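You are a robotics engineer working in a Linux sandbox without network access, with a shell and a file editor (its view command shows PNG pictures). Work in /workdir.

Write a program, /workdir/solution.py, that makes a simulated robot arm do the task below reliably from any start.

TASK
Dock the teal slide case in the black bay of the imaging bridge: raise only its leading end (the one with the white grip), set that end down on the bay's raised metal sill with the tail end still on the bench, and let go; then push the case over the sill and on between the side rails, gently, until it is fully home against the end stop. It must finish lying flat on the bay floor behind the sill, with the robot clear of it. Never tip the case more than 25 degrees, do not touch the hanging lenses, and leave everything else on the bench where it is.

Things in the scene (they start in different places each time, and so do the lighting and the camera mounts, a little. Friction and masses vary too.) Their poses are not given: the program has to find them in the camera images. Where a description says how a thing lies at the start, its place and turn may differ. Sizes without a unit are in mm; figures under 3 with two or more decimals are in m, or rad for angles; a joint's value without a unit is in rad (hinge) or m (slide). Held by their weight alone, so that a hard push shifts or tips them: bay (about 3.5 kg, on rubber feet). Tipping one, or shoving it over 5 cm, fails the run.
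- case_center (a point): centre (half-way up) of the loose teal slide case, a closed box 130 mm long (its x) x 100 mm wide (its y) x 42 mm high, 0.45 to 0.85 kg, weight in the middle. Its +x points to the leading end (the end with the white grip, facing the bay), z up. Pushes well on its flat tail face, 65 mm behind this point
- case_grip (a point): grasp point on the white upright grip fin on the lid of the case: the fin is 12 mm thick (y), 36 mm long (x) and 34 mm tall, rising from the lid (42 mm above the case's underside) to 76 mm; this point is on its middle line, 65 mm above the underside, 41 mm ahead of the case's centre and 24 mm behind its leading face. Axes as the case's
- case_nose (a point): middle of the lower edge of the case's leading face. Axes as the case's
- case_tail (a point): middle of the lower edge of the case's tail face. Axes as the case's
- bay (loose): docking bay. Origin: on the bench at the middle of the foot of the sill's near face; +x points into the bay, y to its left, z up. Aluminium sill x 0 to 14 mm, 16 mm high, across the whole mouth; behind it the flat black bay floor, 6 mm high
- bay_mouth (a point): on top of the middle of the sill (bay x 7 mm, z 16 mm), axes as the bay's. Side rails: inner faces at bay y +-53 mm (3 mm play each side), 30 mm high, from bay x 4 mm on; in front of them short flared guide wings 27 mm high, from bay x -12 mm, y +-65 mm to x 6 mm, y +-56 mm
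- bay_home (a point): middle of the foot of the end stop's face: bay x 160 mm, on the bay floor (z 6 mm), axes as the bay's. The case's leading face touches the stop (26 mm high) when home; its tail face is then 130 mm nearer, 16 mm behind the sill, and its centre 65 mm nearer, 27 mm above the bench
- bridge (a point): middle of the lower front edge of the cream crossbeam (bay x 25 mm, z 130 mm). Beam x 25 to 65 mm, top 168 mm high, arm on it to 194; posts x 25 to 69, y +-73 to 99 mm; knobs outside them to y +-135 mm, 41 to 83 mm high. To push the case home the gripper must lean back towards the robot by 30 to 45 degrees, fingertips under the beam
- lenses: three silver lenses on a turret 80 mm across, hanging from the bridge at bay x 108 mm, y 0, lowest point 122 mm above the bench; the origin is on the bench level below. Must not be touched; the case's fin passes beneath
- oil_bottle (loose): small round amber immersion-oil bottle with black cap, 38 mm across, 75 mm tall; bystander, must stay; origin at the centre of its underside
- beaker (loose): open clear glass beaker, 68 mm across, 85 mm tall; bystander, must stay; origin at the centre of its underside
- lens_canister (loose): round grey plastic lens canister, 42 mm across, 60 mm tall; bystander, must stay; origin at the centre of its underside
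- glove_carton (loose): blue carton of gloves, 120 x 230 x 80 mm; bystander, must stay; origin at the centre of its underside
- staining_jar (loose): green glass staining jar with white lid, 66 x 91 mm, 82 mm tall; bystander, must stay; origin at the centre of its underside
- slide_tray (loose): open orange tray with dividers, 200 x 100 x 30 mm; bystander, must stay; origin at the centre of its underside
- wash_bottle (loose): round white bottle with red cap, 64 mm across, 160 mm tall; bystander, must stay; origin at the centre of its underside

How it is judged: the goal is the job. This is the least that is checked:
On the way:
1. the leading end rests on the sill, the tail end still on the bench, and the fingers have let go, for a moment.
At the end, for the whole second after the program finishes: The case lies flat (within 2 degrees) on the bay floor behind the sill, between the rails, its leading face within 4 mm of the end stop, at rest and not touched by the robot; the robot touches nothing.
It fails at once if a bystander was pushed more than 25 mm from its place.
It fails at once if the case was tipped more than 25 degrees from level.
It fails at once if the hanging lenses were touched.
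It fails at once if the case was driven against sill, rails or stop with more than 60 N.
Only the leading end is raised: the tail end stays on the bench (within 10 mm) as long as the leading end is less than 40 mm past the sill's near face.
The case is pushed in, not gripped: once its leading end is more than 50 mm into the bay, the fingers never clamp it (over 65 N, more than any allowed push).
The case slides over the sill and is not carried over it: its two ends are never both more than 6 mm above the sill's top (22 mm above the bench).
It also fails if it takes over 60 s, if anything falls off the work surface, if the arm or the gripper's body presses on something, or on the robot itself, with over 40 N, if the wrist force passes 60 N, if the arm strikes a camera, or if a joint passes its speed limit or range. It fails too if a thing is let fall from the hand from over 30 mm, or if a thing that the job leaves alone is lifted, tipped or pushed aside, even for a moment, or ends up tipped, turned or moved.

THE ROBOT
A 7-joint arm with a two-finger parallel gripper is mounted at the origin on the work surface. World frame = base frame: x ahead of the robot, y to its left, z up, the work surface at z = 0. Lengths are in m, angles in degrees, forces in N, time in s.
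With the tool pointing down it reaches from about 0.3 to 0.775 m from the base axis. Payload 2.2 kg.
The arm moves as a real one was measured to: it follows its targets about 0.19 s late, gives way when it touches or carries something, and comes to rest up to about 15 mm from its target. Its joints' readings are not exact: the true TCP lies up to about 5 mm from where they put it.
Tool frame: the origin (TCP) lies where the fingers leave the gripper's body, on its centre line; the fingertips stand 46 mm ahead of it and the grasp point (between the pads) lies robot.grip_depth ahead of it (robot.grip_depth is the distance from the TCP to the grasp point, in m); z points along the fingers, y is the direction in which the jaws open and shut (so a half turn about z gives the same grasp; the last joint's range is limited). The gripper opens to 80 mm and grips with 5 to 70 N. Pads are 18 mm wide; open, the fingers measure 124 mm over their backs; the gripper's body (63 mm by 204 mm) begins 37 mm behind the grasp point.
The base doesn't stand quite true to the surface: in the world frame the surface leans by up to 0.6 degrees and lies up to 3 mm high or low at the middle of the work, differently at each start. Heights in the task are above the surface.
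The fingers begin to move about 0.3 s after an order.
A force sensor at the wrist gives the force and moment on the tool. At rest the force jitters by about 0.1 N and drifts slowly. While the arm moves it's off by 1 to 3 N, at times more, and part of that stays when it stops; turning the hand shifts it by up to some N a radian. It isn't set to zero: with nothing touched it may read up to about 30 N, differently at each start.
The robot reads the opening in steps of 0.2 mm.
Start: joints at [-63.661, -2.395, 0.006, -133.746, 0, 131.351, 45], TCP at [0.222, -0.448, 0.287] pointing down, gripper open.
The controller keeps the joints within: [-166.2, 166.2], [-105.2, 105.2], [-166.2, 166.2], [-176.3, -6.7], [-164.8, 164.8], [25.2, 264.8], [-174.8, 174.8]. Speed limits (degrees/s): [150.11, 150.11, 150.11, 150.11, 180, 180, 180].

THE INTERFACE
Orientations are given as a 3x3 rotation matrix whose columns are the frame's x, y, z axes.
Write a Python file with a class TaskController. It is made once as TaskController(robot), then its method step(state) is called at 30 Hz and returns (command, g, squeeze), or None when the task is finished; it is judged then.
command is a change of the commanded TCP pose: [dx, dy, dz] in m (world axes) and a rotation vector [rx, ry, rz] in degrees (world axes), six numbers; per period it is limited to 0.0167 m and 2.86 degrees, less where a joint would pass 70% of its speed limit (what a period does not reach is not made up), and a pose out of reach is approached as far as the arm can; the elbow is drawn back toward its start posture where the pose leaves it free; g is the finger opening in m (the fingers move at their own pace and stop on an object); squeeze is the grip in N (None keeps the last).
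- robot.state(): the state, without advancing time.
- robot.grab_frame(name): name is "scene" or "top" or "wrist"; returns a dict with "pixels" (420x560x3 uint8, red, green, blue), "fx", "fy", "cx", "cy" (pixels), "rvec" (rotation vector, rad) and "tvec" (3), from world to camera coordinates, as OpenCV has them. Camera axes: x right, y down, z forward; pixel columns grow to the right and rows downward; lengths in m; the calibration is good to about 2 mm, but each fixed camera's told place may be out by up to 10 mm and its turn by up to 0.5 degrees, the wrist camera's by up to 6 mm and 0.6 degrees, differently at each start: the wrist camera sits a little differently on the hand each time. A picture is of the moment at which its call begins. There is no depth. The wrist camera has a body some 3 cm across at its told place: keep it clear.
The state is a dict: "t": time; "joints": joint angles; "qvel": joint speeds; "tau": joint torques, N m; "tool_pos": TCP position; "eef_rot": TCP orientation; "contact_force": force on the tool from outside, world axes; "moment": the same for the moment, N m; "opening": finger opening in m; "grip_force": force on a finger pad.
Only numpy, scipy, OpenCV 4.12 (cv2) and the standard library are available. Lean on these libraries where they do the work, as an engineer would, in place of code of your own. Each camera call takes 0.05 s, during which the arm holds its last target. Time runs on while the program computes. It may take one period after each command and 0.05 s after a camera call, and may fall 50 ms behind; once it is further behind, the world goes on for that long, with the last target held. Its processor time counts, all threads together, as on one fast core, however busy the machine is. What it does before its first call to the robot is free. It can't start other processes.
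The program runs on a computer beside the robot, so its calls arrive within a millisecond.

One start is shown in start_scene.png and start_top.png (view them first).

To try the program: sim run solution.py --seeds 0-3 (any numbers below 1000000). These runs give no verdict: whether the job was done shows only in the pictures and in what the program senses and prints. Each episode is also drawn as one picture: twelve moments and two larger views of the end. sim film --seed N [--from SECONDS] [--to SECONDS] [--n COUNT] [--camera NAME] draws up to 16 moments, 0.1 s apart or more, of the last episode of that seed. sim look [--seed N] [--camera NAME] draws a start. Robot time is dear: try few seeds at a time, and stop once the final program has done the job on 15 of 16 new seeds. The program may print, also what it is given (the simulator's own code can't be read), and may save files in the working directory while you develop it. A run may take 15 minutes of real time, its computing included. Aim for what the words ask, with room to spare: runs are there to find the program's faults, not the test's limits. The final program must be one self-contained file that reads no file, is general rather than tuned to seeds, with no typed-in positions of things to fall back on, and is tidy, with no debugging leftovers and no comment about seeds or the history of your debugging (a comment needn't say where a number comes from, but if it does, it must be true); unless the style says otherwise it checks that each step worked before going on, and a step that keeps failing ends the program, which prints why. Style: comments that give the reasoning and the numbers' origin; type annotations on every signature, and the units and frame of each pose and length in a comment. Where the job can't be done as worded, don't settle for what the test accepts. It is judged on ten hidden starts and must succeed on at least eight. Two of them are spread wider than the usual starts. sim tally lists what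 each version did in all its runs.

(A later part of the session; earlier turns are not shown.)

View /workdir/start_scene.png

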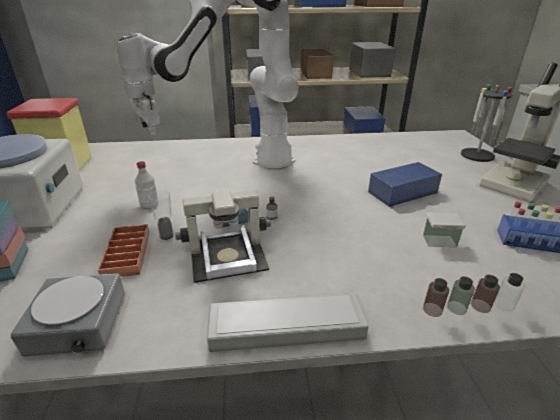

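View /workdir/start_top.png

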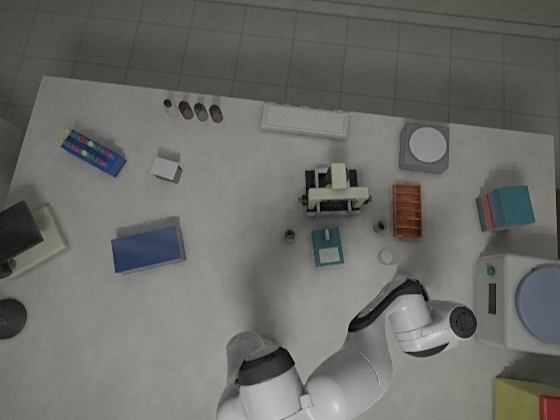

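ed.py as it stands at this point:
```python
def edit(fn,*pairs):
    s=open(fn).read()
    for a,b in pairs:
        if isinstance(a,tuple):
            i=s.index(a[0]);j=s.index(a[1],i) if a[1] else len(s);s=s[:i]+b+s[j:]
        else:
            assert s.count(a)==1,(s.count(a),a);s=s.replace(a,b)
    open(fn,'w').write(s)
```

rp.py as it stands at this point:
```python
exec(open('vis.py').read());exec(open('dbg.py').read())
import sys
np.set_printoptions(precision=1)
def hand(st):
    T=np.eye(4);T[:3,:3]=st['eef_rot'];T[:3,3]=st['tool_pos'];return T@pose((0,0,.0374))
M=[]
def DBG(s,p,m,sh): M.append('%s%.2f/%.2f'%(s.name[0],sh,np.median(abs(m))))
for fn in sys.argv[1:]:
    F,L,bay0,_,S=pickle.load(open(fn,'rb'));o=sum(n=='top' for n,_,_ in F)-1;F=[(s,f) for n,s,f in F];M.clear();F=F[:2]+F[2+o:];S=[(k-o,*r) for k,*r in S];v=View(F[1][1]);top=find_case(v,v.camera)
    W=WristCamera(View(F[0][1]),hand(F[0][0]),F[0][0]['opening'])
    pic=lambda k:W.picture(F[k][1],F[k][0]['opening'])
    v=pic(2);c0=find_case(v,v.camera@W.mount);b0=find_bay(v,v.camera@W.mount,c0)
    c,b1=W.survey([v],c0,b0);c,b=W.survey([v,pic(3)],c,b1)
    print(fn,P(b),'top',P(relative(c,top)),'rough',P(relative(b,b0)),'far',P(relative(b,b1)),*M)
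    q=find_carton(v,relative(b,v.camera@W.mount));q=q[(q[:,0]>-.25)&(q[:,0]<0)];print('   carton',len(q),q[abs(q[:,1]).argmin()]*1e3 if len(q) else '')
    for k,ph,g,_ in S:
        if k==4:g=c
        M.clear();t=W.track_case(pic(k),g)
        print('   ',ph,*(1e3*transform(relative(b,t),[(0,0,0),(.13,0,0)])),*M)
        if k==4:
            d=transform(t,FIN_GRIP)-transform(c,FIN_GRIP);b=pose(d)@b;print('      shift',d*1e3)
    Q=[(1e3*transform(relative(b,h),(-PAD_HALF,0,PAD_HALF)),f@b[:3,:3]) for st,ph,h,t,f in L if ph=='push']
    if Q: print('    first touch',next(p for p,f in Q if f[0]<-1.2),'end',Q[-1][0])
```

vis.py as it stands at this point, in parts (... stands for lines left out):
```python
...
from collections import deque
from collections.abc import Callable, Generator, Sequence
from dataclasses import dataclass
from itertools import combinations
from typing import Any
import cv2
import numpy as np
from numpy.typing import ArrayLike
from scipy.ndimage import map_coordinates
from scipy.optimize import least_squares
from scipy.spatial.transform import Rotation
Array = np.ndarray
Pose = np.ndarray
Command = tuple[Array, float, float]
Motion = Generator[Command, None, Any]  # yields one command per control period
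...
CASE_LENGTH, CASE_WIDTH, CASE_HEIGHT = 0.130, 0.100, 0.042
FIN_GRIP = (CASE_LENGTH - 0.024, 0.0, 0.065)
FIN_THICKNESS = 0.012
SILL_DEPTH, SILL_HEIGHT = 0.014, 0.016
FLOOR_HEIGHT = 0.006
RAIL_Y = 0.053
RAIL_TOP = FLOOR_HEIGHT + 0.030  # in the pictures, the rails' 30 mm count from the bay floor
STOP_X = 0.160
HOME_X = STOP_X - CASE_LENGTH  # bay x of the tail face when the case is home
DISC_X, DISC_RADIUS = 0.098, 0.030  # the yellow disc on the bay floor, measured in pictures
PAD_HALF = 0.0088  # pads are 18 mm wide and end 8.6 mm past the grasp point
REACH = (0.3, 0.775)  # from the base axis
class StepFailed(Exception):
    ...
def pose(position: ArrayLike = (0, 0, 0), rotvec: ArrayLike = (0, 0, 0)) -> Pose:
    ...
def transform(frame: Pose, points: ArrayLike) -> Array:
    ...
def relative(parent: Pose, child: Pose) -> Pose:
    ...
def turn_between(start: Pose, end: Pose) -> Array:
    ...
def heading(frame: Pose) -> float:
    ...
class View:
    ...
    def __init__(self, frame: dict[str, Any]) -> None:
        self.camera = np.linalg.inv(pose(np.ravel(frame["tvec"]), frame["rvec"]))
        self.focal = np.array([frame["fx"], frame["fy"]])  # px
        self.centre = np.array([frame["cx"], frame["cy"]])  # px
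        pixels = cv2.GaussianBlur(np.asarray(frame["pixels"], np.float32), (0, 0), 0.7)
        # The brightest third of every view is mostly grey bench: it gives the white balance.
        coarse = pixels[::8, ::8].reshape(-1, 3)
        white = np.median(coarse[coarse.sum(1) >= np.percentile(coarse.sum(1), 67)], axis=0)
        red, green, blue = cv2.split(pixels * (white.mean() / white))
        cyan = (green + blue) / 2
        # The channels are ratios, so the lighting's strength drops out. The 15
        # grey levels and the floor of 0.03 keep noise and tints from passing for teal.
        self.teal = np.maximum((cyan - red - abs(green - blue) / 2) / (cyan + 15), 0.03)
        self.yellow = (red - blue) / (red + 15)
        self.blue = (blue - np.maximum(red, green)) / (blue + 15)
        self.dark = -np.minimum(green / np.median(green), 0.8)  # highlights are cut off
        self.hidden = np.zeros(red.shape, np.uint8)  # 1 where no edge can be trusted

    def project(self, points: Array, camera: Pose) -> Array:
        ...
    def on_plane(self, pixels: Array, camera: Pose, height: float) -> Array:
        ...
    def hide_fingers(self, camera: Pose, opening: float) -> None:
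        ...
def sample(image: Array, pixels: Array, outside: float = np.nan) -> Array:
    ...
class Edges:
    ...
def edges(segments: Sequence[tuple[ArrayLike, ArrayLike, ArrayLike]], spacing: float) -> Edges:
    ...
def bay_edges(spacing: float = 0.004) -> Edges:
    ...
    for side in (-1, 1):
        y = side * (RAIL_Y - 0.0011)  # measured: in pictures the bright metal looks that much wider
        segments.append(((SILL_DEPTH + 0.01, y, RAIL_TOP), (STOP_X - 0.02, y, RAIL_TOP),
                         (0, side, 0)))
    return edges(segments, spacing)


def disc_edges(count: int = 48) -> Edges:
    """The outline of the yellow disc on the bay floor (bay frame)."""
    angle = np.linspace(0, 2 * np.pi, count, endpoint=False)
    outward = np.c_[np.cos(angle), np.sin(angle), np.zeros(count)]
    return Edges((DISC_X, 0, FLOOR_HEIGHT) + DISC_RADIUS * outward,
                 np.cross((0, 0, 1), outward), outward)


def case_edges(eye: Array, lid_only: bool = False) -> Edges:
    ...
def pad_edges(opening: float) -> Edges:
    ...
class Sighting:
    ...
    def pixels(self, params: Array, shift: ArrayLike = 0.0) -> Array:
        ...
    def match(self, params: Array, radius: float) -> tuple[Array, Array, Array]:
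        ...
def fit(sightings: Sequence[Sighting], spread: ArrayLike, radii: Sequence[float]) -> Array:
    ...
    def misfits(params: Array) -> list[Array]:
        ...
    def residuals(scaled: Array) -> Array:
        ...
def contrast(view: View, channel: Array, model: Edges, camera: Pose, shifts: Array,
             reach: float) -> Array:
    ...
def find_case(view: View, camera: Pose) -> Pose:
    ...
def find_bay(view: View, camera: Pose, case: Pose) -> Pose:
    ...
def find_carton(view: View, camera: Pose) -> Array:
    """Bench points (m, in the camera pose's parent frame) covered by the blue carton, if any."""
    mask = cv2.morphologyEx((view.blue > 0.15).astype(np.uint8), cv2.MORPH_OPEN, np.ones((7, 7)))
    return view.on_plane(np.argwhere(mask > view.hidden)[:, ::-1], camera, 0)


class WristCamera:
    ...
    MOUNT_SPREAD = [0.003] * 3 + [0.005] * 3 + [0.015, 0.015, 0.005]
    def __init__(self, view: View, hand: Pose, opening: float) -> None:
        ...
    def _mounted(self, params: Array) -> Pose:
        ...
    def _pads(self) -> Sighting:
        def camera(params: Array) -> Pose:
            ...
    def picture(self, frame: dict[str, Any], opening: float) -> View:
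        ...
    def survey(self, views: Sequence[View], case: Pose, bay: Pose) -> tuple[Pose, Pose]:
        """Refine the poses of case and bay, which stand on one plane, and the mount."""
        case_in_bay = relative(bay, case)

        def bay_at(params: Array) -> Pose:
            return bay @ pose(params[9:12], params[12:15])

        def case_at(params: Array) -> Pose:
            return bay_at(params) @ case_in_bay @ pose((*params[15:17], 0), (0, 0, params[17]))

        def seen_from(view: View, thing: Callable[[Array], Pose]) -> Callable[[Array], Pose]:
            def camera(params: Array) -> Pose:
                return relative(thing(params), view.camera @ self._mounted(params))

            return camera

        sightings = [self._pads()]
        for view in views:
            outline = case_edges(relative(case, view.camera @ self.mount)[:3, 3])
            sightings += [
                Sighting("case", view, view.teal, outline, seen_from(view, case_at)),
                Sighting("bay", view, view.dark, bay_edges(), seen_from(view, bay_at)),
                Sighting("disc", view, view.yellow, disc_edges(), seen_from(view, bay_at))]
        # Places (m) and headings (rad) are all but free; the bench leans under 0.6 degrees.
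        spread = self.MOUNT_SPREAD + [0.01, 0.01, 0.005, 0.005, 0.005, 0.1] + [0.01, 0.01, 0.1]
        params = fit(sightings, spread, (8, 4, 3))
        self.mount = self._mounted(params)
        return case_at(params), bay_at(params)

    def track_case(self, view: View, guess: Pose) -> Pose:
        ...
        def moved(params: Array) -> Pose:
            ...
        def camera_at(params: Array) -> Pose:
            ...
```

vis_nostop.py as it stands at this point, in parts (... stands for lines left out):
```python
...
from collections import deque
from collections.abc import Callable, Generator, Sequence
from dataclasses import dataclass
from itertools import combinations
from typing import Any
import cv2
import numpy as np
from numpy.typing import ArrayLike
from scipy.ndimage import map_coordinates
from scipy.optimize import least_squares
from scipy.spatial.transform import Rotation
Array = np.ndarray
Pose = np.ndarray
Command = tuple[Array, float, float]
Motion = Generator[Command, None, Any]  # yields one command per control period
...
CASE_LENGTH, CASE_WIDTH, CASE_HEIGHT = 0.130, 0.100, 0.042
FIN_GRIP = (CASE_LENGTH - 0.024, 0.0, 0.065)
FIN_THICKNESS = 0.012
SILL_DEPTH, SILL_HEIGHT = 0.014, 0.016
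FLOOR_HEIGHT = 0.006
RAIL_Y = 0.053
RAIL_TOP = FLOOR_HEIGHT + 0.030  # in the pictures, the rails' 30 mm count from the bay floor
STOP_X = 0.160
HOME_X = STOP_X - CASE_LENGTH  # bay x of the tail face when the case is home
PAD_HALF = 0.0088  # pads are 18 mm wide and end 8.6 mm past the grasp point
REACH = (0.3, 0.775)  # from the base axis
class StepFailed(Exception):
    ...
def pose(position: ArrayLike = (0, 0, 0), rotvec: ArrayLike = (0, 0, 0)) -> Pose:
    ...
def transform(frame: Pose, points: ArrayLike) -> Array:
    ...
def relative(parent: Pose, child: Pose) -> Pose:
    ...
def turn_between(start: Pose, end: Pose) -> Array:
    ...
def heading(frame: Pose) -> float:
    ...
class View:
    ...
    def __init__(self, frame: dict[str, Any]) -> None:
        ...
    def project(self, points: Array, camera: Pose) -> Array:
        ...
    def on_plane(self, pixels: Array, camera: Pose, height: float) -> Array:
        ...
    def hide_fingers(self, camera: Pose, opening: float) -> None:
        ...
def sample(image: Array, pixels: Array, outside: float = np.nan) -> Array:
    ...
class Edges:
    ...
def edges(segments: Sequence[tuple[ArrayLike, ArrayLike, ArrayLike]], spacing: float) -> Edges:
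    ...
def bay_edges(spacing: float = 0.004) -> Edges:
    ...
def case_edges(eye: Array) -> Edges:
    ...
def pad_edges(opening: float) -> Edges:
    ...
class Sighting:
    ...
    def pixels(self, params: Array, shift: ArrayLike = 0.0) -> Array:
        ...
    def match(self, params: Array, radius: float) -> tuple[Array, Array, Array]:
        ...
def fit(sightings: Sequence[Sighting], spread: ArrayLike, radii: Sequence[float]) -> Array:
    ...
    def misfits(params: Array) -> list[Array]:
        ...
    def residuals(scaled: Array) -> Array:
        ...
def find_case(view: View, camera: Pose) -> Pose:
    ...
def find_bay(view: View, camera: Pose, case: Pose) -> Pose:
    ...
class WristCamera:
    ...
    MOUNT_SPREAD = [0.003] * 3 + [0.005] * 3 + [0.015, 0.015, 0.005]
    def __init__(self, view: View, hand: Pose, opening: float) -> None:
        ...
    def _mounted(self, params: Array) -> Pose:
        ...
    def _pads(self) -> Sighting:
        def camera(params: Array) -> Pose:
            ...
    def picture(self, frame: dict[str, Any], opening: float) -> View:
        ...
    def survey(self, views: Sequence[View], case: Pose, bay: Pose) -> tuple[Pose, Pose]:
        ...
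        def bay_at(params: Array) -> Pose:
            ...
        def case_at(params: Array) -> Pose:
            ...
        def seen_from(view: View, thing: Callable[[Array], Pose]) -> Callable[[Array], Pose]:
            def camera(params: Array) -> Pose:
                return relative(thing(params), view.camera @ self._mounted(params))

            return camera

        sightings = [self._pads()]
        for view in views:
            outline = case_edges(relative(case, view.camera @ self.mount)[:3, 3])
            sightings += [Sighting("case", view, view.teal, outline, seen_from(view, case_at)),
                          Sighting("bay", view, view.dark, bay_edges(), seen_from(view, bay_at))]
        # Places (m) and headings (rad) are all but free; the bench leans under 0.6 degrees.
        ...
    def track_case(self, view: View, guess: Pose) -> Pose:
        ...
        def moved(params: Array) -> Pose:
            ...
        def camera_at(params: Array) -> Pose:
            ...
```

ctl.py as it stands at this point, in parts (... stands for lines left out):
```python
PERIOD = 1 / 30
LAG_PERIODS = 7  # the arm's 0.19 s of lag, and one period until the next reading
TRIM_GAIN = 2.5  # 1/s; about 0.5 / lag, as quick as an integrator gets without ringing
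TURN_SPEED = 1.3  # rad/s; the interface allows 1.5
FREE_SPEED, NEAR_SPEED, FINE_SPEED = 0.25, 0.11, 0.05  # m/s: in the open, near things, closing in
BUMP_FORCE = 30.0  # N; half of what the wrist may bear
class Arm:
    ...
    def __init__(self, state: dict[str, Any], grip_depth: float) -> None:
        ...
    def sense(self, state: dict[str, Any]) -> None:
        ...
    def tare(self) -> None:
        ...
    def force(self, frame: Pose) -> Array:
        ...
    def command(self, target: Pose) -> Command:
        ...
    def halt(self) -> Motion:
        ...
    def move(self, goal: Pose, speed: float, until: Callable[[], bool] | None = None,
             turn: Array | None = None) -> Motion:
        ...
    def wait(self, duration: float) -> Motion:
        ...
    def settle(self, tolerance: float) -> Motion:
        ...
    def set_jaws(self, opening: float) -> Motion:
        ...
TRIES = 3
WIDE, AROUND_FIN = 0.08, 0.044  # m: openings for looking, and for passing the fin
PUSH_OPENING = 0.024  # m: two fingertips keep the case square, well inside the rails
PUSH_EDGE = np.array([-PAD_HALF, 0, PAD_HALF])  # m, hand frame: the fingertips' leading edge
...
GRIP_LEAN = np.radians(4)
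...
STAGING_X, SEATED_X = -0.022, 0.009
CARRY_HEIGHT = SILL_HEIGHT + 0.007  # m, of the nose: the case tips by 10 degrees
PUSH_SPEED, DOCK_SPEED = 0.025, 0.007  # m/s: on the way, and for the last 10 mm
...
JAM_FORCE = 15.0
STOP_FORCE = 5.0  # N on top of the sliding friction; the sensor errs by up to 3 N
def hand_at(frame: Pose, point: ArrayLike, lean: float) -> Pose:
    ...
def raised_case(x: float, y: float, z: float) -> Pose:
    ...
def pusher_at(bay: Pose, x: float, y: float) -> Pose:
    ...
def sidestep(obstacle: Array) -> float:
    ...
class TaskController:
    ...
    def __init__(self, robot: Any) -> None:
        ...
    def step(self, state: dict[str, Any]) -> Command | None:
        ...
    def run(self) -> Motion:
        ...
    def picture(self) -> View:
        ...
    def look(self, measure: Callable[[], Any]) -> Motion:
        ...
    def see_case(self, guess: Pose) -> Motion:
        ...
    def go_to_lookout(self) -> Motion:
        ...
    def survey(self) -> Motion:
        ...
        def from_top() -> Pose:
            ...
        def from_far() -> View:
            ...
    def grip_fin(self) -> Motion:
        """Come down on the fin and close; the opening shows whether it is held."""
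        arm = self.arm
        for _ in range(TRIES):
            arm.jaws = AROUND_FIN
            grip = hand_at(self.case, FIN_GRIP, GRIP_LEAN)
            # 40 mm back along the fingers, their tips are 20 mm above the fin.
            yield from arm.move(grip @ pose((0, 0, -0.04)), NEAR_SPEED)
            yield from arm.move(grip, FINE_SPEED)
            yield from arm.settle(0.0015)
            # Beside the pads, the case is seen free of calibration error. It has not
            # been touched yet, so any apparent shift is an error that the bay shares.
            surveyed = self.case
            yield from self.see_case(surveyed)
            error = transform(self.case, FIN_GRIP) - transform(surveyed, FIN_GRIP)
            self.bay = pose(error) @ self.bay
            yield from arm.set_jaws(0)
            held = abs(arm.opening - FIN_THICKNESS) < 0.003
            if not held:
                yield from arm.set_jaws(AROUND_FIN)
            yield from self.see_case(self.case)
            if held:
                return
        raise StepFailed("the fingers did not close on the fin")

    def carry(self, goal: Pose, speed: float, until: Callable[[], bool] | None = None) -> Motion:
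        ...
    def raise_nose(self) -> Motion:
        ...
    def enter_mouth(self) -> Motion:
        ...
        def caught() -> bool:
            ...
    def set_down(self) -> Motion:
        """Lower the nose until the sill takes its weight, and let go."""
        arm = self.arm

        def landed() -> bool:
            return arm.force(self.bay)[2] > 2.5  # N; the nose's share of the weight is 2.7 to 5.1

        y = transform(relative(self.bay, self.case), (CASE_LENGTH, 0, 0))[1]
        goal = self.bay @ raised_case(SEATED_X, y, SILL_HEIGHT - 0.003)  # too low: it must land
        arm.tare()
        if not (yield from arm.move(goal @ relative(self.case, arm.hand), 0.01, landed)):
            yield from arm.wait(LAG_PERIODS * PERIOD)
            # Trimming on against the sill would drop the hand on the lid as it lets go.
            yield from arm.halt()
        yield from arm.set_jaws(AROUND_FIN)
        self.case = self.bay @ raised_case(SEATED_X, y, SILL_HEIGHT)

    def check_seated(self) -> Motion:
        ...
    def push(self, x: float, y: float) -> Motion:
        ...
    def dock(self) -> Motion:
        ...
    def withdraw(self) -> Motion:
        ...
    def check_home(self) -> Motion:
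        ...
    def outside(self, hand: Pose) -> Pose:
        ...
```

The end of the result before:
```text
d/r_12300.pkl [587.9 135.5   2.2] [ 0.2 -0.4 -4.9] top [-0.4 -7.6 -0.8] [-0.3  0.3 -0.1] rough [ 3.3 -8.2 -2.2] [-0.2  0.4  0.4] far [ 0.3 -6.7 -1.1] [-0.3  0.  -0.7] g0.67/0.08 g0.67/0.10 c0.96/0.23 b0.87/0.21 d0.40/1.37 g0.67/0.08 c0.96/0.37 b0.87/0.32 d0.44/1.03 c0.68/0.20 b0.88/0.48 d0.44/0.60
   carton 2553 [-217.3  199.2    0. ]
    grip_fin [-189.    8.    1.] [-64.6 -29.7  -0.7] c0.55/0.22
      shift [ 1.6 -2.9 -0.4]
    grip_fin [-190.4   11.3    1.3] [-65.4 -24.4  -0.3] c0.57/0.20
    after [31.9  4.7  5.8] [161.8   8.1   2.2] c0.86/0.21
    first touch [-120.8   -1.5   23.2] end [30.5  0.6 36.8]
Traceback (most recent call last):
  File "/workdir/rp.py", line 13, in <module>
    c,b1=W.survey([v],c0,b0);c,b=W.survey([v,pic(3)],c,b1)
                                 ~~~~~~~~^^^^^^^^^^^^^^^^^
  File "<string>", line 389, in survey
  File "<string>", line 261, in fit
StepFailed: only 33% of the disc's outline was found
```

```bash
cd /workdir; python3 - <<'E'
from ed import edit
edit('vis.py',("(red - blue) / (red + 15)","(red - blue) / white.mean()"))
E
OMP_NUM_THREADS=1 python3 rp.py d/r_* | grep -v -E 'enter|raise|seated'
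```

```text
d/r_12300.pkl [589.6 134.7   1.5] [ 0.7  0.1 -4.3] top [-1.4 -7.4 -2.1] [-0.6 -0.4 -0.3] rough [ 1.4 -7.5 -1.4] [-0.7 -0.1 -0.2] far [ 3.6 -7.3  1.2] [-0.6 -0.2 -1. ] g0.67/0.08 g0.67/0.08 c0.96/0.20 b0.88/0.15 d1.00/0.43 g0.67/0.10 c0.96/0.23 b0.88/0.45 d0.98/0.43 c0.68/0.20 b0.91/0.22 d0.94/0.79
   carton 2662 [-215.4  199.6    0. ]
    grip_fin [-190.4   10.5   -0.4] [-66.4 -28.6  -0.3] c0.55/0.20
      shift [ 0.2 -2.1 -0.4]
    grip_fin [-190.2   13.2   -0.1] [-65.6 -23.9   0. ] c0.57/0.20
    after [32.9  4.   7.5] [162.9   5.8   5.8] c0.86/0.21
    first touch [-121.3   -0.    22.7] end [29.8  0.7 37.8]
d/r_1593.pkl [593.3  91.3   0.8] [0.4 0.1 9.2] top [-11.3  11.5  -1.2] [-0.3 -0.1  0.3] rough [  0.5 -10.   -0.7] [-0.4 -0.1  1.8] far [ 2.2 -5.4  1.1] [-0.4 -0.1 -0.7] g0.67/0.06 g0.67/0.05 c0.96/0.22 b0.90/0.24 d1.00/0.24 g0.67/0.05 c0.96/0.23 b0.90/0.41 d1.00/0.41 c0.79/0.22 b0.96/0.20 d1.00/0.57
   carton 7910 [-168.4  220.     0. ]
    grip_fin [-186.4   -2.8    0.2] [-56.7 -10.9  -0.3] c0.56/0.19
      shift [ 0.3 -1.4 -0.2]
    grip_fin [-186.4   -1.1    0.3] [-56.6  -7.8  -0. ] c0.60/0.19
    after [34.1  1.1  6.8] [164.1   0.2   4. ] c0.94/0.31
    first touch [-121.4    0.6   23. ] end [29.9  0.3 37.5]
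d/r_45865.pkl [575.3  98.2  -1.8] [ 0.2 -0.4 -9.8] top [-13.9 -11.4   3. ] [-0.3  0.3  0.8] rough [-0.4 -3.7  1.8] [-0.2  0.4  0.4] far [ 1.6 -2.7 -0.6] [-0.3  0.3 -0.4] g0.67/0.11 g0.67/0.15 c0.96/0.21 b0.67/0.21 d1.00/0.44 g0.67/0.20 c0.96/0.20 b0.67/0.24 d0.98/0.61 c0.71/0.22 b0.91/0.20 d0.98/0.40
   carton 16170 [-239.6  176.1    0. ]
    grip_fin [-189.7   45.    -0.3] [-63.7  12.9  -0.1] c0.77/0.20
      shift [-0.8 -1.2 -0.2]
    grip_fin [-188.9   47.4   -0.1] [-62.4  17.2  -0.2] c0.81/0.21
    after [31.6  6.4  4.9] [161.6   7.1   6.6] c0.87/0.34
    first touch [-121.4   -0.8   22.5] end [29.7  0.6 37.1]
d/r_49228.pkl [593.7 -40.4   4.2] [-0.1 -0.5 -3.5] top [-6.7 -4.4 -2.6] [0.  0.5 1.5] rough [-4.   2.1 -4.2] [ 0.1  0.5 -0.6] far [-0.2 -1.3 -1.8] [0.  0.6 0. ] g0.67/0.11 g0.67/0.05 c0.96/0.19 b0.73/0.36 d0.75/0.73 g0.67/0.02 c0.96/0.20 b0.73/0.15 d0.52/1.07 c0.95/0.21 b1.00/0.23 d1.00/0.59
   carton 0 
    grip_fin [-168.5   17.6   -0. ] [-39.3   2.9  -0.6] c0.54/0.18
      shift [-0.2  0.4 -0.5]
    grip_fin [-168.1   17.2    0.4] [-39.    2.4  -0.2] c0.59/0.18
    after [33.9 -0.3  5.4] [163.9  -0.8   5.4] c0.97/0.19
    first touch [-121.9   -2.7   22.8] end [29.   0.  38.2]
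d/r_52885.pkl [594.7 -82.2   2.9] [ 0.6  0.1 -7.2] top [-3.1  3.8 -3. ] [-0.6 -0.  -0.8] rough [-0.8 -9.2 -2.9] [-0.6 -0.1 -0.1] far [ 2.4 -7.9  0.8] [-0.5 -0.  -1.1] g0.67/0.08 g0.67/0.03 c0.96/0.20 b0.88/0.21 d0.98/0.60 g0.67/0.04 c0.96/0.21 b0.88/0.60 d0.94/0.62 c0.92/0.21 b0.94/0.21 d0.94/0.70
   carton 0 
    grip_fin [-180.   -41.3   -0.4] [-53.2 -12.6  -0.5] c0.57/0.19
      shift [-0.3 -1.1 -0.5]
    grip_fin [-179.8  -40.7    0.1] [-53.3 -10.6  -0.1] c0.61/0.20
    after [32.1  2.5  9.2] [162.1   2.    6.6] c0.95/0.40
    first touch [-120.4    0.5   23. ] end [29.9  0.2 36.7]
d/r_57519.pkl [603.7   2.8   3.7] [ 0.4  0.  -8.6] top [-9.6 -1.2 -3.7] [-0.3 -0.1  0. ] rough [ 1.3 -4.4 -3.6] [-0.4 -0.  -1.2] far [ 1.7 -4.3  0.2] [-0.4 -0.1 -0.8] g0.67/0.09 g0.67/0.01 c0.96/0.22 b0.85/0.19 d1.00/0.40 g0.67/0.05 c0.96/0.21 b0.85/0.42 d1.00/0.42 c0.91/0.21 b0.94/0.37 d1.00/0.43
   carton 0 
    grip_fin [-176.6    4.6   -0.2] [-49.7 -23.6  -0.5] c0.56/0.20
      shift [ 0.1 -2.2 -0.4]
    grip_fin [-176.7    7.     0.2] [-49.5 -19.5   0. ] c0.59/0.20
    after [26.1  0.7  6.5] [156.1   0.5   4.5] c0.97/0.20
    first touch [-120.9    0.1   20.2] end [29.4  0.3 38. ]
d/r_68297.pkl [573.1 193.1   4.7] [ 0.5 -0.5 -6.4] top [-7.4 -5.  -3. ] [-0.4  0.6  2. ] rough [-1.3  2.2 -4.7] [-0.5  0.5 -0. ] far [-1.6 -2.2 -2.2] [-0.4  0.6 -0.1] g0.67/0.03 g0.67/0.06 c0.95/0.23 b0.71/0.16 d0.65/0.61 g0.67/0.14 c0.96/0.22 b0.71/0.20 d0.62/0.78 c0.80/0.39 b0.90/0.28 d0.73/0.72
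   carton 10020 [-206.   134.8    0. ]
    grip_fin [-190.3   12.6   -1.3] [-63.1  39.5   0.4] c0.55/0.21
      shift [-3.  -0.   0.1]
    grip_fin [-187.4   12.7   -1.4] [-60.3  40.2   0.5] c0.59/0.20
d/r_7088.pkl [587.6  98.3   0.5] [0.4 0.1 6.1] top [-3.7 -9.3 -0.8] [-0.4 -0.1  0.1] rough [ 1.4 -0.5 -0.5] [-0.4 -0.1 -2.9] far [ 2.4 -5.3  0.3] [-0.4 -0.1 -1. ] g0.67/0.08 g0.67/0.01 c0.96/0.24 b0.85/0.20 d0.98/0.41 g0.67/0.04 c0.96/0.37 b0.83/0.39 d0.96/0.59 c0.96/0.22 b0.89/0.37 d0.96/0.65
   carton 5524 [-136.  207.    0.]
    grip_fin [-170.9   -2.4   -0.6] [-41.4 -14.   -0. ] c0.55/0.19
      shift [ 0.3 -1.7 -0.1]
    grip_fin [-171.    -0.3   -0.4] [-41.4 -10.3  -0. ] c0.59/0.24
    after [30.3  3.8  8.4] [160.3   3.8   7.1] c0.93/0.29
    first touch [-120.7    0.4   22.8] end [30.   0.4 38. ]
d/r_7667.pkl [604.   15.2   0.7] [-0.   0.2  5.7] top [ 6.1 -1.3 -1.3] [-0.  -0.2  0.3] rough [-3.7 -6.6 -0.8] [ 0.  -0.2  0.2] far [-0.4 -4.1 -0.1] [-0.  -0.2 -0.6] g0.67/0.04 g0.67/0.01 c0.95/0.21 b0.71/0.24 d0.46/0.99 g0.67/0.09 c0.93/0.22 b0.71/0.25 d0.46/0.85 c0.82/0.37 b0.93/0.35 d0.83/0.86
   carton 0 
    grip_fin [-174.1   11.3   -0.5] [-48.9  46.4  -1.4] c0.55/0.20
      shift [ 0.4 -0.  -1.3]
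    grip_fin [-174.5   10.3    0.8] [-49.6  46.3  -0.1] c0.60/0.20
    after [33.4  2.5  8.5] [163.4   3.1   8. ] c0.90/0.39
    first touch [-121.7    1.7   22.6] end [28.2  0.5 38.3]
```

```bash
cd /workdir; python3 - <<'E'
from ed import edit
edit('vis.py',("(blue - np.maximum(red, green)) / (blue + 15)","(blue - green - abs(green - red) / 2) / (blue + 15)"),("view.blue > 0.15","view.blue > 0.07"),
(('            sightings += [\n','        # Places (m)'),'''            sightings += [Sighting("case", view, view.teal, outline, seen_from(view, case_at)),
                          Sighting("bay", view, view.dark, bay_edges(), seen_from(view, bay_at))]
'''),("count: int = 48","count: int"))
exec(open('vis.py').read());exec(open('dbg.py').read())
import glob;I=[]
for fn in sorted(glob.glob('d/r_*')):
    F,L,bay,mount,S=pickle.load(open(fn,'rb'));f=F[S[0][0]-2][2];v=View(f);im=f['pixels'][...,::-1].copy()
    m=cv2.morphologyEx((v.blue > 0.07).astype(np.uint8), cv2.MORPH_OPEN, np.ones((7, 7)))
    cv2.drawContours(im,cv2.findContours(m,1,1)[0],-1,(0,0,255));I.append(im)
cv2.imwrite('m.png',np.vstack([np.hstack(I[i:i+3]) for i in range(0,9,3)]))
E
OMP_NUM_THREADS=1 python3 rp.py d/r_* | grep -E 'pkl|carton'
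```

View /workdir/m.png

```text
d/r_12300.pkl [589.3 135.2   1.4] [ 0.4  0.  -4.7] top [-0.9 -7.5 -1.6] [-0.4 -0.2 -0.2] rough [ 1.8 -8.  -1.4] [-0.4 -0.   0.1] far [ 3.5 -6.5  0.9] [-0.4 -0.1 -0.7] g0.67/0.08 g0.67/0.09 c0.96/0.20 b0.88/0.18 g0.67/0.08 c0.96/0.22 b0.88/0.42 c0.68/0.20 b0.93/0.38
   carton 2753 [-214.1  198.     0. ]
d/r_1593.pkl [593.2  91.3   0.5] [0.3 0.  9. ] top [-11.3  11.3  -0.7] [-0.3 -0.   0.4] rough [  0.6 -10.1  -0.5] [-0.3 -0.   2. ] far [ 0.1 -5.7  0.4] [-0.2 -0.2 -0.6] g0.67/0.06 g0.67/0.08 c0.96/0.22 b0.90/0.20 g0.67/0.10 c0.96/0.21 b0.90/0.25 c0.79/0.22 b0.98/0.21
   carton 9327 [-170.9  216.4    0. ]
d/r_45865.pkl [575.1  98.4  -2. ] [  0.2  -0.5 -10. ] top [-13.8 -11.6   3.6] [-0.3  0.4  0.8] rough [-0.2 -4.   2. ] [-0.2  0.5  0.5] far [ 0.8 -3.8 -1.1] [-0.2  0.3 -0.2] g0.67/0.11 g0.67/0.14 c0.96/0.20 b0.67/0.20 g0.67/0.15 c0.96/0.20 b0.67/0.20 c0.71/0.21 b0.91/0.19
   carton 16370 [-244.5  173.9    0. ]
d/r_49228.pkl [593.9 -40.1   4.4] [-0.2 -0.6 -3.4] top [-6.7 -4.2 -2.6] [0.1 0.6 1.4] rough [-4.2  1.8 -4.3] [ 0.2  0.6 -0.6] far [-2.6 -0.2 -1.9] [ 0.1  0.4 -0.1] g0.67/0.11 g0.67/0.01 c0.96/0.19 b0.73/0.20 g0.67/0.01 c0.96/0.20 b0.72/0.20 c0.95/0.21 b1.00/0.21
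   carton 0 
d/r_52885.pkl [594.8 -82.1   2.5] [ 0.4  0.1 -7.5] top [-3.1  3.8 -2.6] [-0.4 -0.  -0.7] rough [-0.9 -9.3 -2.5] [-0.4 -0.1  0.2] far [ 0.4 -6.4  0.5] [-0.4 -0.1 -0.8] g0.67/0.08 g0.67/0.02 c0.96/0.21 b0.87/0.20 g0.67/0.04 c0.96/0.21 b0.88/0.42 c0.92/0.39 b0.94/0.24
   carton 0 
d/r_57519.pkl [603.9   2.8   3.5] [ 0.3 -0.1 -8.8] top [-9.6 -1.3 -3.2] [-0.3  0.   0.1] rough [ 1.1 -4.4 -3.5] [-0.3  0.1 -1. ] far [ 0.1 -4.3 -0.3] [-0.3 -0.1 -0.7] g0.67/0.09 g0.67/0.01 c0.96/0.22 b0.85/0.14 g0.67/0.05 c0.96/0.22 b0.85/0.40 c0.90/0.22 b0.93/0.36
   carton 0 
d/r_68297.pkl [573.6 193.2   4.3] [ 0.4 -0.3 -6.3] top [-7.4 -5.  -3.4] [-0.3  0.4  1.9] rough [-1.7  2.  -4.3] [-0.4  0.3 -0. ] far [-3.  -1.2 -2. ] [-0.3  0.3 -0.2] g0.67/0.03 g0.67/0.06 c0.95/0.22 b0.71/0.18 g0.67/0.12 c0.96/0.22 b0.71/0.21 c0.82/0.42 b0.90/0.20
   carton 14018 [-195.2  107.3    0. ]
d/r_7088.pkl [587.6  98.4   0.4] [ 0.2 -0.   5.8] top [-3.8 -9.3 -0.3] [-0.2  0.   0.2] rough [ 1.4 -0.7 -0.4] [-0.2  0.  -2.6] far [ 1.2 -4.5  0.1] [-0.2 -0.1 -0.8] g0.67/0.08 g0.67/0.05 c0.96/0.22 b0.83/0.18 g0.67/0.05 c0.96/0.21 b0.83/0.33 c0.96/0.22 b0.89/0.19
   carton 5741 [-135.   205.3    0. ]
d/r_7667.pkl [602.9  15.3   1.5] [-0.  -0.2  5.5] top [ 6.8 -1.3 -1. ] [0.1 0.1 0.3] rough [-2.6 -6.8 -1.5] [0.  0.2 0.4] far [-0.6 -4.1 -1.2] [ 0.   0.1 -0.3] g0.67/0.04 g0.67/0.01 c0.96/0.22 b0.71/0.21 g0.67/0.05 c0.93/0.22 b0.71/0.37 c0.92/0.20 b0.93/0.36
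   carton 0
```

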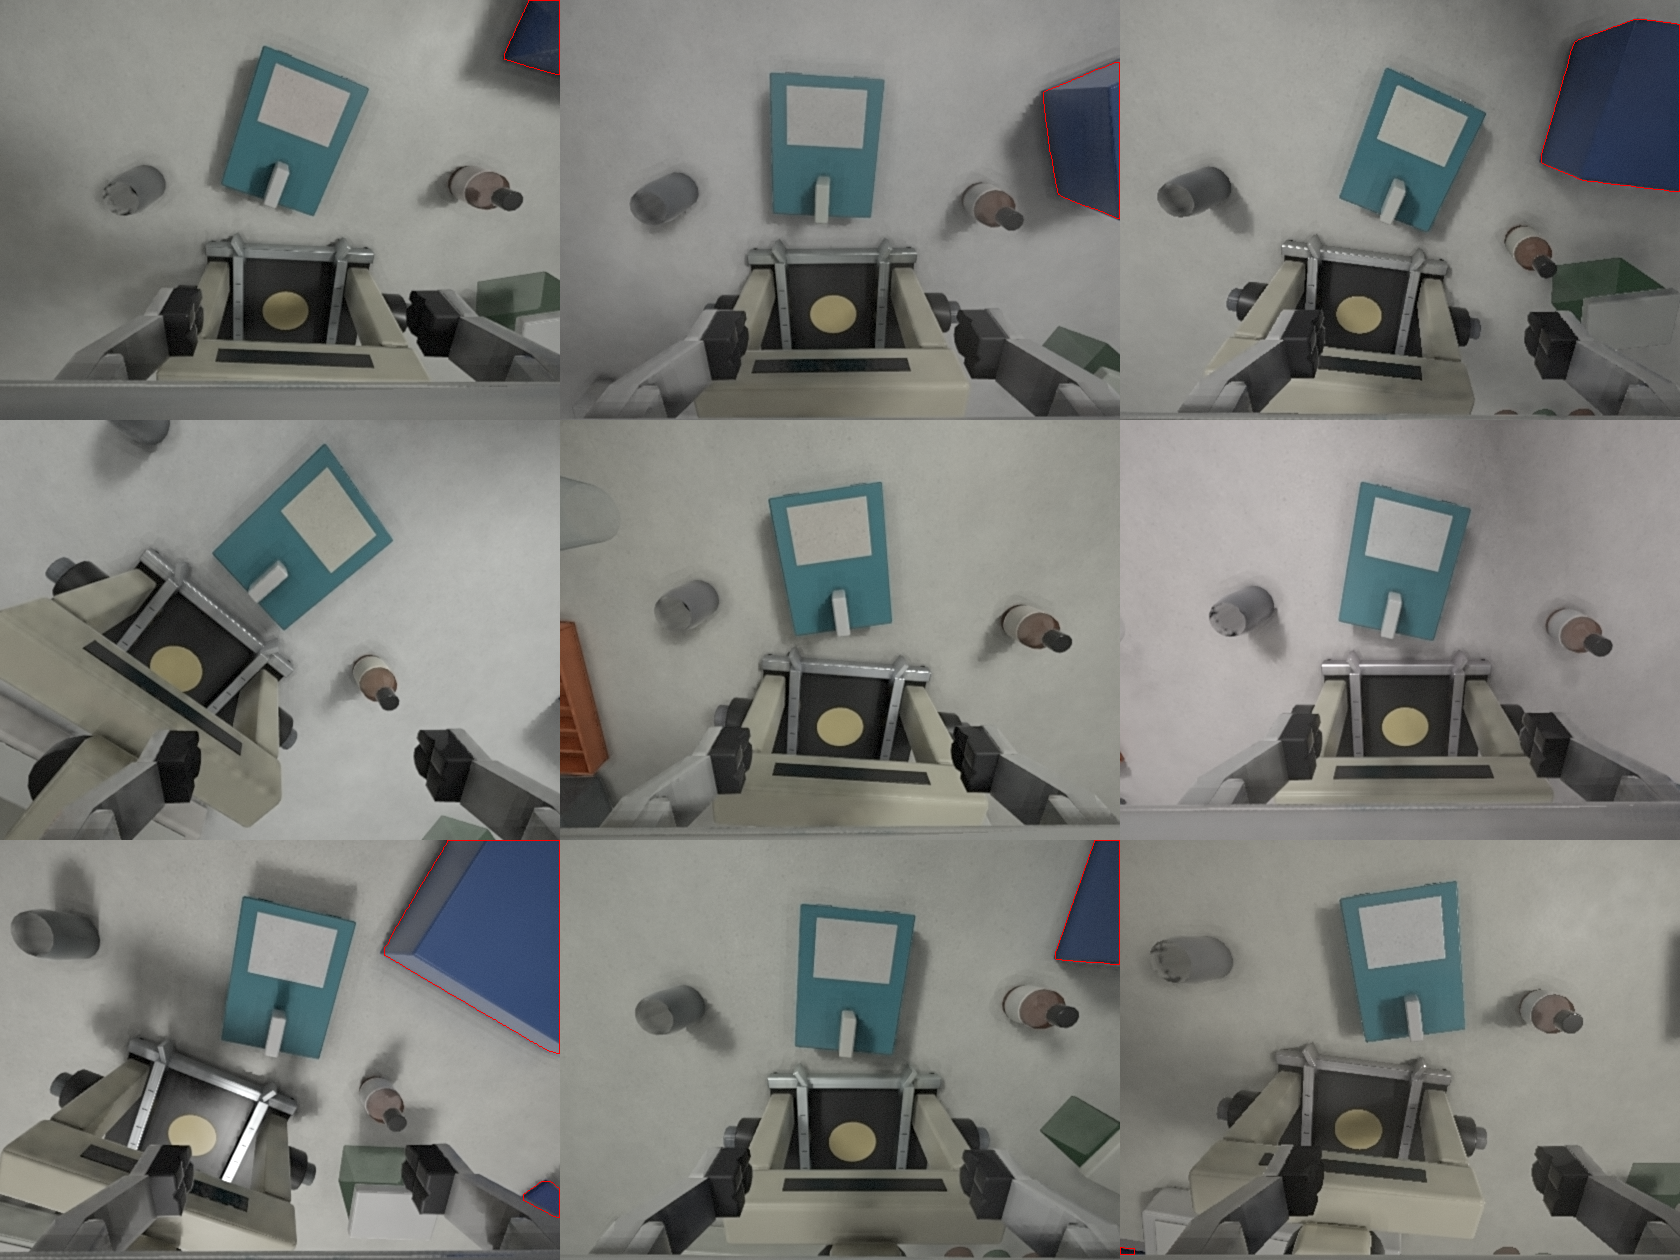

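```bash
cd /workdir; python3 - <<'E'
from ed import edit
edit('ctl.py',
(('        goal = self.bay @ raised_case(SEATED_X, y, SILL','        yield from arm.set_jaws(AROUND_FIN)\n        self.case = self.bay'),'''        # Aimed just below the bench, so that the nose is never let go in mid-air.
        goal = self.bay @ raised_case(SEATED_X, y, -0.005)
        arm.tare()
        if not (yield from arm.move(goal @ relative(self.case, arm.hand), 0.01, landed)):
            raise StepFailed("nothing took the leading end's weight")
'''))
E
cat vis.py ctl.py hook.py > dev.py; sim run dev.py --seeds 7,18,23,22,31 | cut -c1-230 | grep -v grip_fin
```

```text
seed 7: ran (40.99 s, 0.47 s of it while the program computed)
  peaks (forces smoothed over 0.04 s; joint_speed as a share of its limit): {'wrist_N': 7.59, 'joint_speed': 0.68}
  printed:
    7.4 bay [571.1 194.5   3.3] [ 0.5 -0.1 -6.1] case [-187.5   12.4   -0. ] [ 0.  0. 12.] mount side -0.014 c 0.96/0.25 b 0.70/0.21 g 0.67/0.09 c 0.96/0.21 b 0.70/0.36 c 0.75/0.40 b 0.89/0.20
    13.7 raise_nose   tail [-186.    12.6   -1.3] nose [-61.4  39.2  24.3] rpy [  0.3 -11.3  12.1] dfin [-0.3 -0.2 -0.1] F [ 0.1  0.6 -5.2] ['c 0.58/0.19']
    16.2 enter_mouth  tail [-148.7    0.7   -1.1] nose [-20.9   0.2  22.7] rpy [  0.1 -10.5  -0.2] dfin [ 0.2  0.3 -0.4] F [-0.5  0.1  1.9] ['c 0.58/0.20']
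    18.4 enter_mouth  tail [-118.3   -0.5   -0.9] nose [ 9.6  0.2 22.3] rpy [  0.  -10.3   0.3] dfin [ 0.2 -0.1 -0.3] F [ 0.  -0.5 -0.2] ['c 0.58/0.20']
    23.7 check_seated tail [-115.5    1.     1. ] nose [13.5  2.1 16.5] rpy [ 0.6 -6.8  0.5] dfin [ 4.8  0.9 -0. ] F [0.7 0.1 3.3] ['c 0.84/0.17']
    36.9 push end [ 28.4 -13.5  36.8] [-5.7 -0.5  2. ]
    39.6 after        tail [30.7  4.5  5.9] nose [160.7   4.    8.9] rpy [-0.2 -1.3 -0.2] dfin [-0.8  4.3  2.3] F [ 1.1 -0.1  0.2] ['c 0.63/0.20']
    The case is docked.
    jmin [ -63.7  -26.2  -38.  -158.9 -128.5  131.3 -115.5] jmax [  56.7   36.3   15.3 -116.7    1.5  177.6   45. ]
    d/r_68297.pkl
seed 18: ran (40.29 s, 0.47 s of it while the program computed)
  peaks (forces smoothed over 0.04 s; joint_speed as a share of its limit): {'wrist_N': 7.23, 'joint_speed': 0.62}
  printed:
    7.1 bay [549.1 160.3   3.6] [ 0.1 -0.6 -8.9] case [-168.1    1.2    0. ] [0.  0.  2.8] mount side -0.0 c 0.96/0.23 b 0.85/0.20 g 0.67/0.14 c 0.96/0.20 b 0.84/0.21 c 0.87/0.38 b 0.88/0.23
    13.2 raise_nose   tail [-168.2    2.3    0.7] nose [-40.3   8.6  23.2] rpy [  0.8 -10.    2.8] dfin [-0.1 -0.3 -0.4] F [ 0.2  0.7 -7. ] ['c 0.61/0.21']
    15.2 enter_mouth  tail [-149.3    1.9    0.6] nose [-21.3   0.9  23.4] rpy [  0.  -10.1  -0.4] dfin [-0.4  0.3 -0. ] F [ 0.7 -0.6  3.6] ['c 0.60/0.24']
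    17.4 enter_mouth  tail [-120.5   -0.     0.6] nose [ 7.7  0.4 22.3] rpy [-0.  -9.6  0.2] dfin [-0.7  0.   0.4] F [-0.6  0.6 -1.6] ['c 0.59/0.40']
    22.6 check_seated tail [-115.4    0.9   -0.4] nose [13.2  2.3 18.5] rpy [ 0.4 -8.4  0.6] dfin [3.  1.1 1.4] F [ 0.3 -0.2  4.5] ['c 0.85/0.23']
    35.9 push end [30.3 -0.1 36.5] [-5.5 -1.2  2. ]
    38.9 after        tail [30.3  4.   3.9] nose [160.3   4.5   3.5] rpy [0.1 0.1 0.2] dfin [ 0.5  4.2 -2.4] F [ 1.1 -0.7  0.4] ['c 0.95/0.23']
    The case is docked.
    jmin [ -63.7  -23.6  -22.7 -156.7 -129.5  131.3 -108. ] jmax [  40.1   33.8   14.3 -120.9    1.2  174.2   45. ]
    d/r_24432.pkl
seed 23: ran (41.74 s, 0.49 s of it while the program computed)
  peaks (forces smoothed over 0.04 s; joint_speed as a share of its limit): {'wrist_N': 7.83, 'joint_speed': 0.68}
  printed:
    6.8 bay [575.1 132.9   1.3] [-0.1  0.  -8.5] case [-178.   36.    0.] [  0.    0.  -10.6] mount side -0.0 c 0.96/0.24 b 0.85/0.21 g 0.67/0.09 c 0.96/0.37 b 0.84/0.20 c 0.86/0.32 b 1.00/0.19
    13.0 raise_nose   tail [-175.4   37.4   -1.1] nose [-50.1  13.3  24.2] rpy [  0.2 -11.2 -10.9] dfin [ 0.5  0.1 -0.3] F [ 0.3  0.3 -4.7] ['c 0.55/0.20']
    15.6 enter_mouth  tail [-148.4    1.6   -1.2] nose [-20.8   1.2  23.5] rpy [  0.2 -11.   -0.2] dfin [-0.7  0.  -0.1] F [0.6 0.7 3.1] ['c 0.58/0.21']
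    19.0 enter_mouth  tail [-118.8    0.    -0.6] nose [ 9.4  0.5 20.8] rpy [ 0.  -9.5  0.2] dfin [ 0.4  0.1 -0.4] F [-0.9 -0.9 -2.5] ['c 0.57/0.21']
    24.2 check_seated tail [-116.9    0.7   -0.2] nose [11.8  0.9 18.1] rpy [ 0.5 -8.1  0.1] dfin [ 1.9 -0.2  1.3] F [0.7 0.4 4.5] ['c 0.87/0.23']
    37.7 push end [28.3  0.  36.5] [-5.6 -0.9  2.1]
    40.4 after        tail [31.4  2.8  5.2] nose [161.4   4.    6.6] rpy [-0.2 -0.6  0.5] dfin [0.7 4.  0.3] F [ 1.3 -0.2  0.4] ['c 0.86/0.19']
    The case is docked.
    jmin [ -63.7  -21.4  -33.7 -154.6 -131.1  131.3 -107. ] jmax [  46.1   36.3   17.8 -117.7    1.2  177.4   45. ]
    d/r_44056.pkl
seed 22: ran (41.49 s, 0.47 s of it while the program computed)
  peaks (forces smoothed over 0.04 s; joint_speed as a share of its limit): {'wrist_N': 8.5, 'joint_speed': 0.63}
  printed:
    7.7 bay [ 572.7 -148.4   -0.1] [0.1 0.1 3.1] case [-183.1   20.4   -0. ] [ 0.   0.  12.6] mount side 0.0 c 0.96/0.21 b 0.78/0.23 g 0.67/0.03 c 0.95/0.22 b 0.78/0.21 c 0.80/0.41 b 1.00/0.30
    14.0 raise_nose   tail [-182.    18.    -0.9] nose [-57.8  47.7  23.2] rpy [ -0.1 -10.7  13.4] dfin [-0.8  0.1  0. ] F [-0.7  0.5 -4. ] ['c 0.60/0.20']
    16.6 enter_mouth  tail [-149.9   -0.3   -0.8] nose [-21.9  -0.1  22. ] rpy [ -0.3 -10.1   0.1] dfin [-0.2  0.1 -0.2] F [0.2 0.1 1.5] ['c 0.52/0.26']
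    18.8 enter_mouth  tail [-118.3   -0.5   -0.4] nose [ 9.6 -0.3 22.6] rpy [ -0.1 -10.2   0.1] dfin [ 0.3  0.  -0.1] F [ 0.3 -0.6 -0.7] ['c 0.60/0.36']
    24.0 check_seated tail [-115.1    0.4    0.9] nose [13.7  0.2 18.4] rpy [ 0.2 -7.7 -0.1] dfin [4.2 0.3 1.5] F [0.  0.1 4.5] ['c 0.83/0.23']
    36.4 push end [27.8  0.5 37. ] [-5.5  0.3  4. ]
    40.1 after        tail [31.4  2.   7.4] nose [161.4   1.2  10.1] rpy [ 0.1 -1.2 -0.3] dfin [0.1 1.3 3.6] F [ 0.5 -0.4  0.5] ['c 0.60/0.18']
    The case is docked.
    jmin [ -73.5  -11.4    0.  -159.8  -24.5  131.3 -173.3] jmax [ -15.3   45.5   47.9 -128.7   16.8  216.3   45. ]
    d/r_47137.pkl
seed 31: ran (40.94 s, 0.39 s of it while the program computed)
  peaks (forces smoothed over 0.04 s; joint_speed as a share of its limit): {'wrist_N': 9.25, 'joint_speed': 0.6}
  printed:
    7.0 bay [ 575.8 -168.8    2.2] [ 0.3 -0.2 -1.1] case [-174.6  -17.9   -0. ] [  0.    0.  -12.2] mount side 0.0 c 0.95/0.21 b 0.80/0.19 g 0.67/0.20 c 0.96/0.23 b 0.80/0.35 c 0.89/0.24 b 0.95/0.23
    13.3 raise_nose   tail [-174.4  -17.    -0. ] nose [-49.3 -43.5  23.3] rpy [  1.  -10.3 -12. ] dfin [ 0.2  0.  -0.4] F [ 0.4 -0.1 -6.6] ['c 0.57/0.19']
    15.5 enter_mouth  tail [-149.9   -0.1    0.1] nose [-21.9   0.   23.2] rpy [ -0.  -10.2   0. ] dfin [-0.8  0.2  0.2] F [ 0.1 -0.7  3.3] ['c 0.57/0.19']
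    17.8 enter_mouth  tail [-119.1    0.1    0.5] nose [ 9.  -0.4 22.7] rpy [ 0.1 -9.9 -0.2] dfin [ 0.1 -0.1  0.1] F [-0.6  0.3 -0.6] ['c 0.57/0.31']
    22.9 check_seated tail [-116.8    0.6   -0.7] nose [11.7  0.4 18.9] rpy [ 0.2 -8.7 -0.1] dfin [1.3 0.7 1.8] F [0.8 0.5 4.1] ['c 0.84/0.19']
    35.8 push end [30.6  0.  37.8] [-5.6  0.4  6.1]
    39.6 after        tail [31.9  1.   6.8] nose [161.9   3.    5.4] rpy [1.  0.6 0.9] dfin [ 2.7  1.5 -0.4] F [ 1.2 -0.4  1.5] ['c 0.90/0.36']
    The case is docked.
    jmin [ -72.5   -4.8    0.  -159.   -22.5  131.3 -173. ] jmax [ -21.5   45.5   46.4 -124.    19.   217.1   45. ]
    d/r_7166.pkl
seed 7 drawn, picture: /workdir/pics/film_24_7.png
seed 18 drawn, picture: /workdir/pics/film_24_18.png
seed 22 drawn, picture: /workdir/pics/film_24_22.png
seed 23 drawn, picture: /workdir/pics/film_24_23.png
seed 31 drawn, picture: /workdir/pics/film_24_31.png
5 run
```

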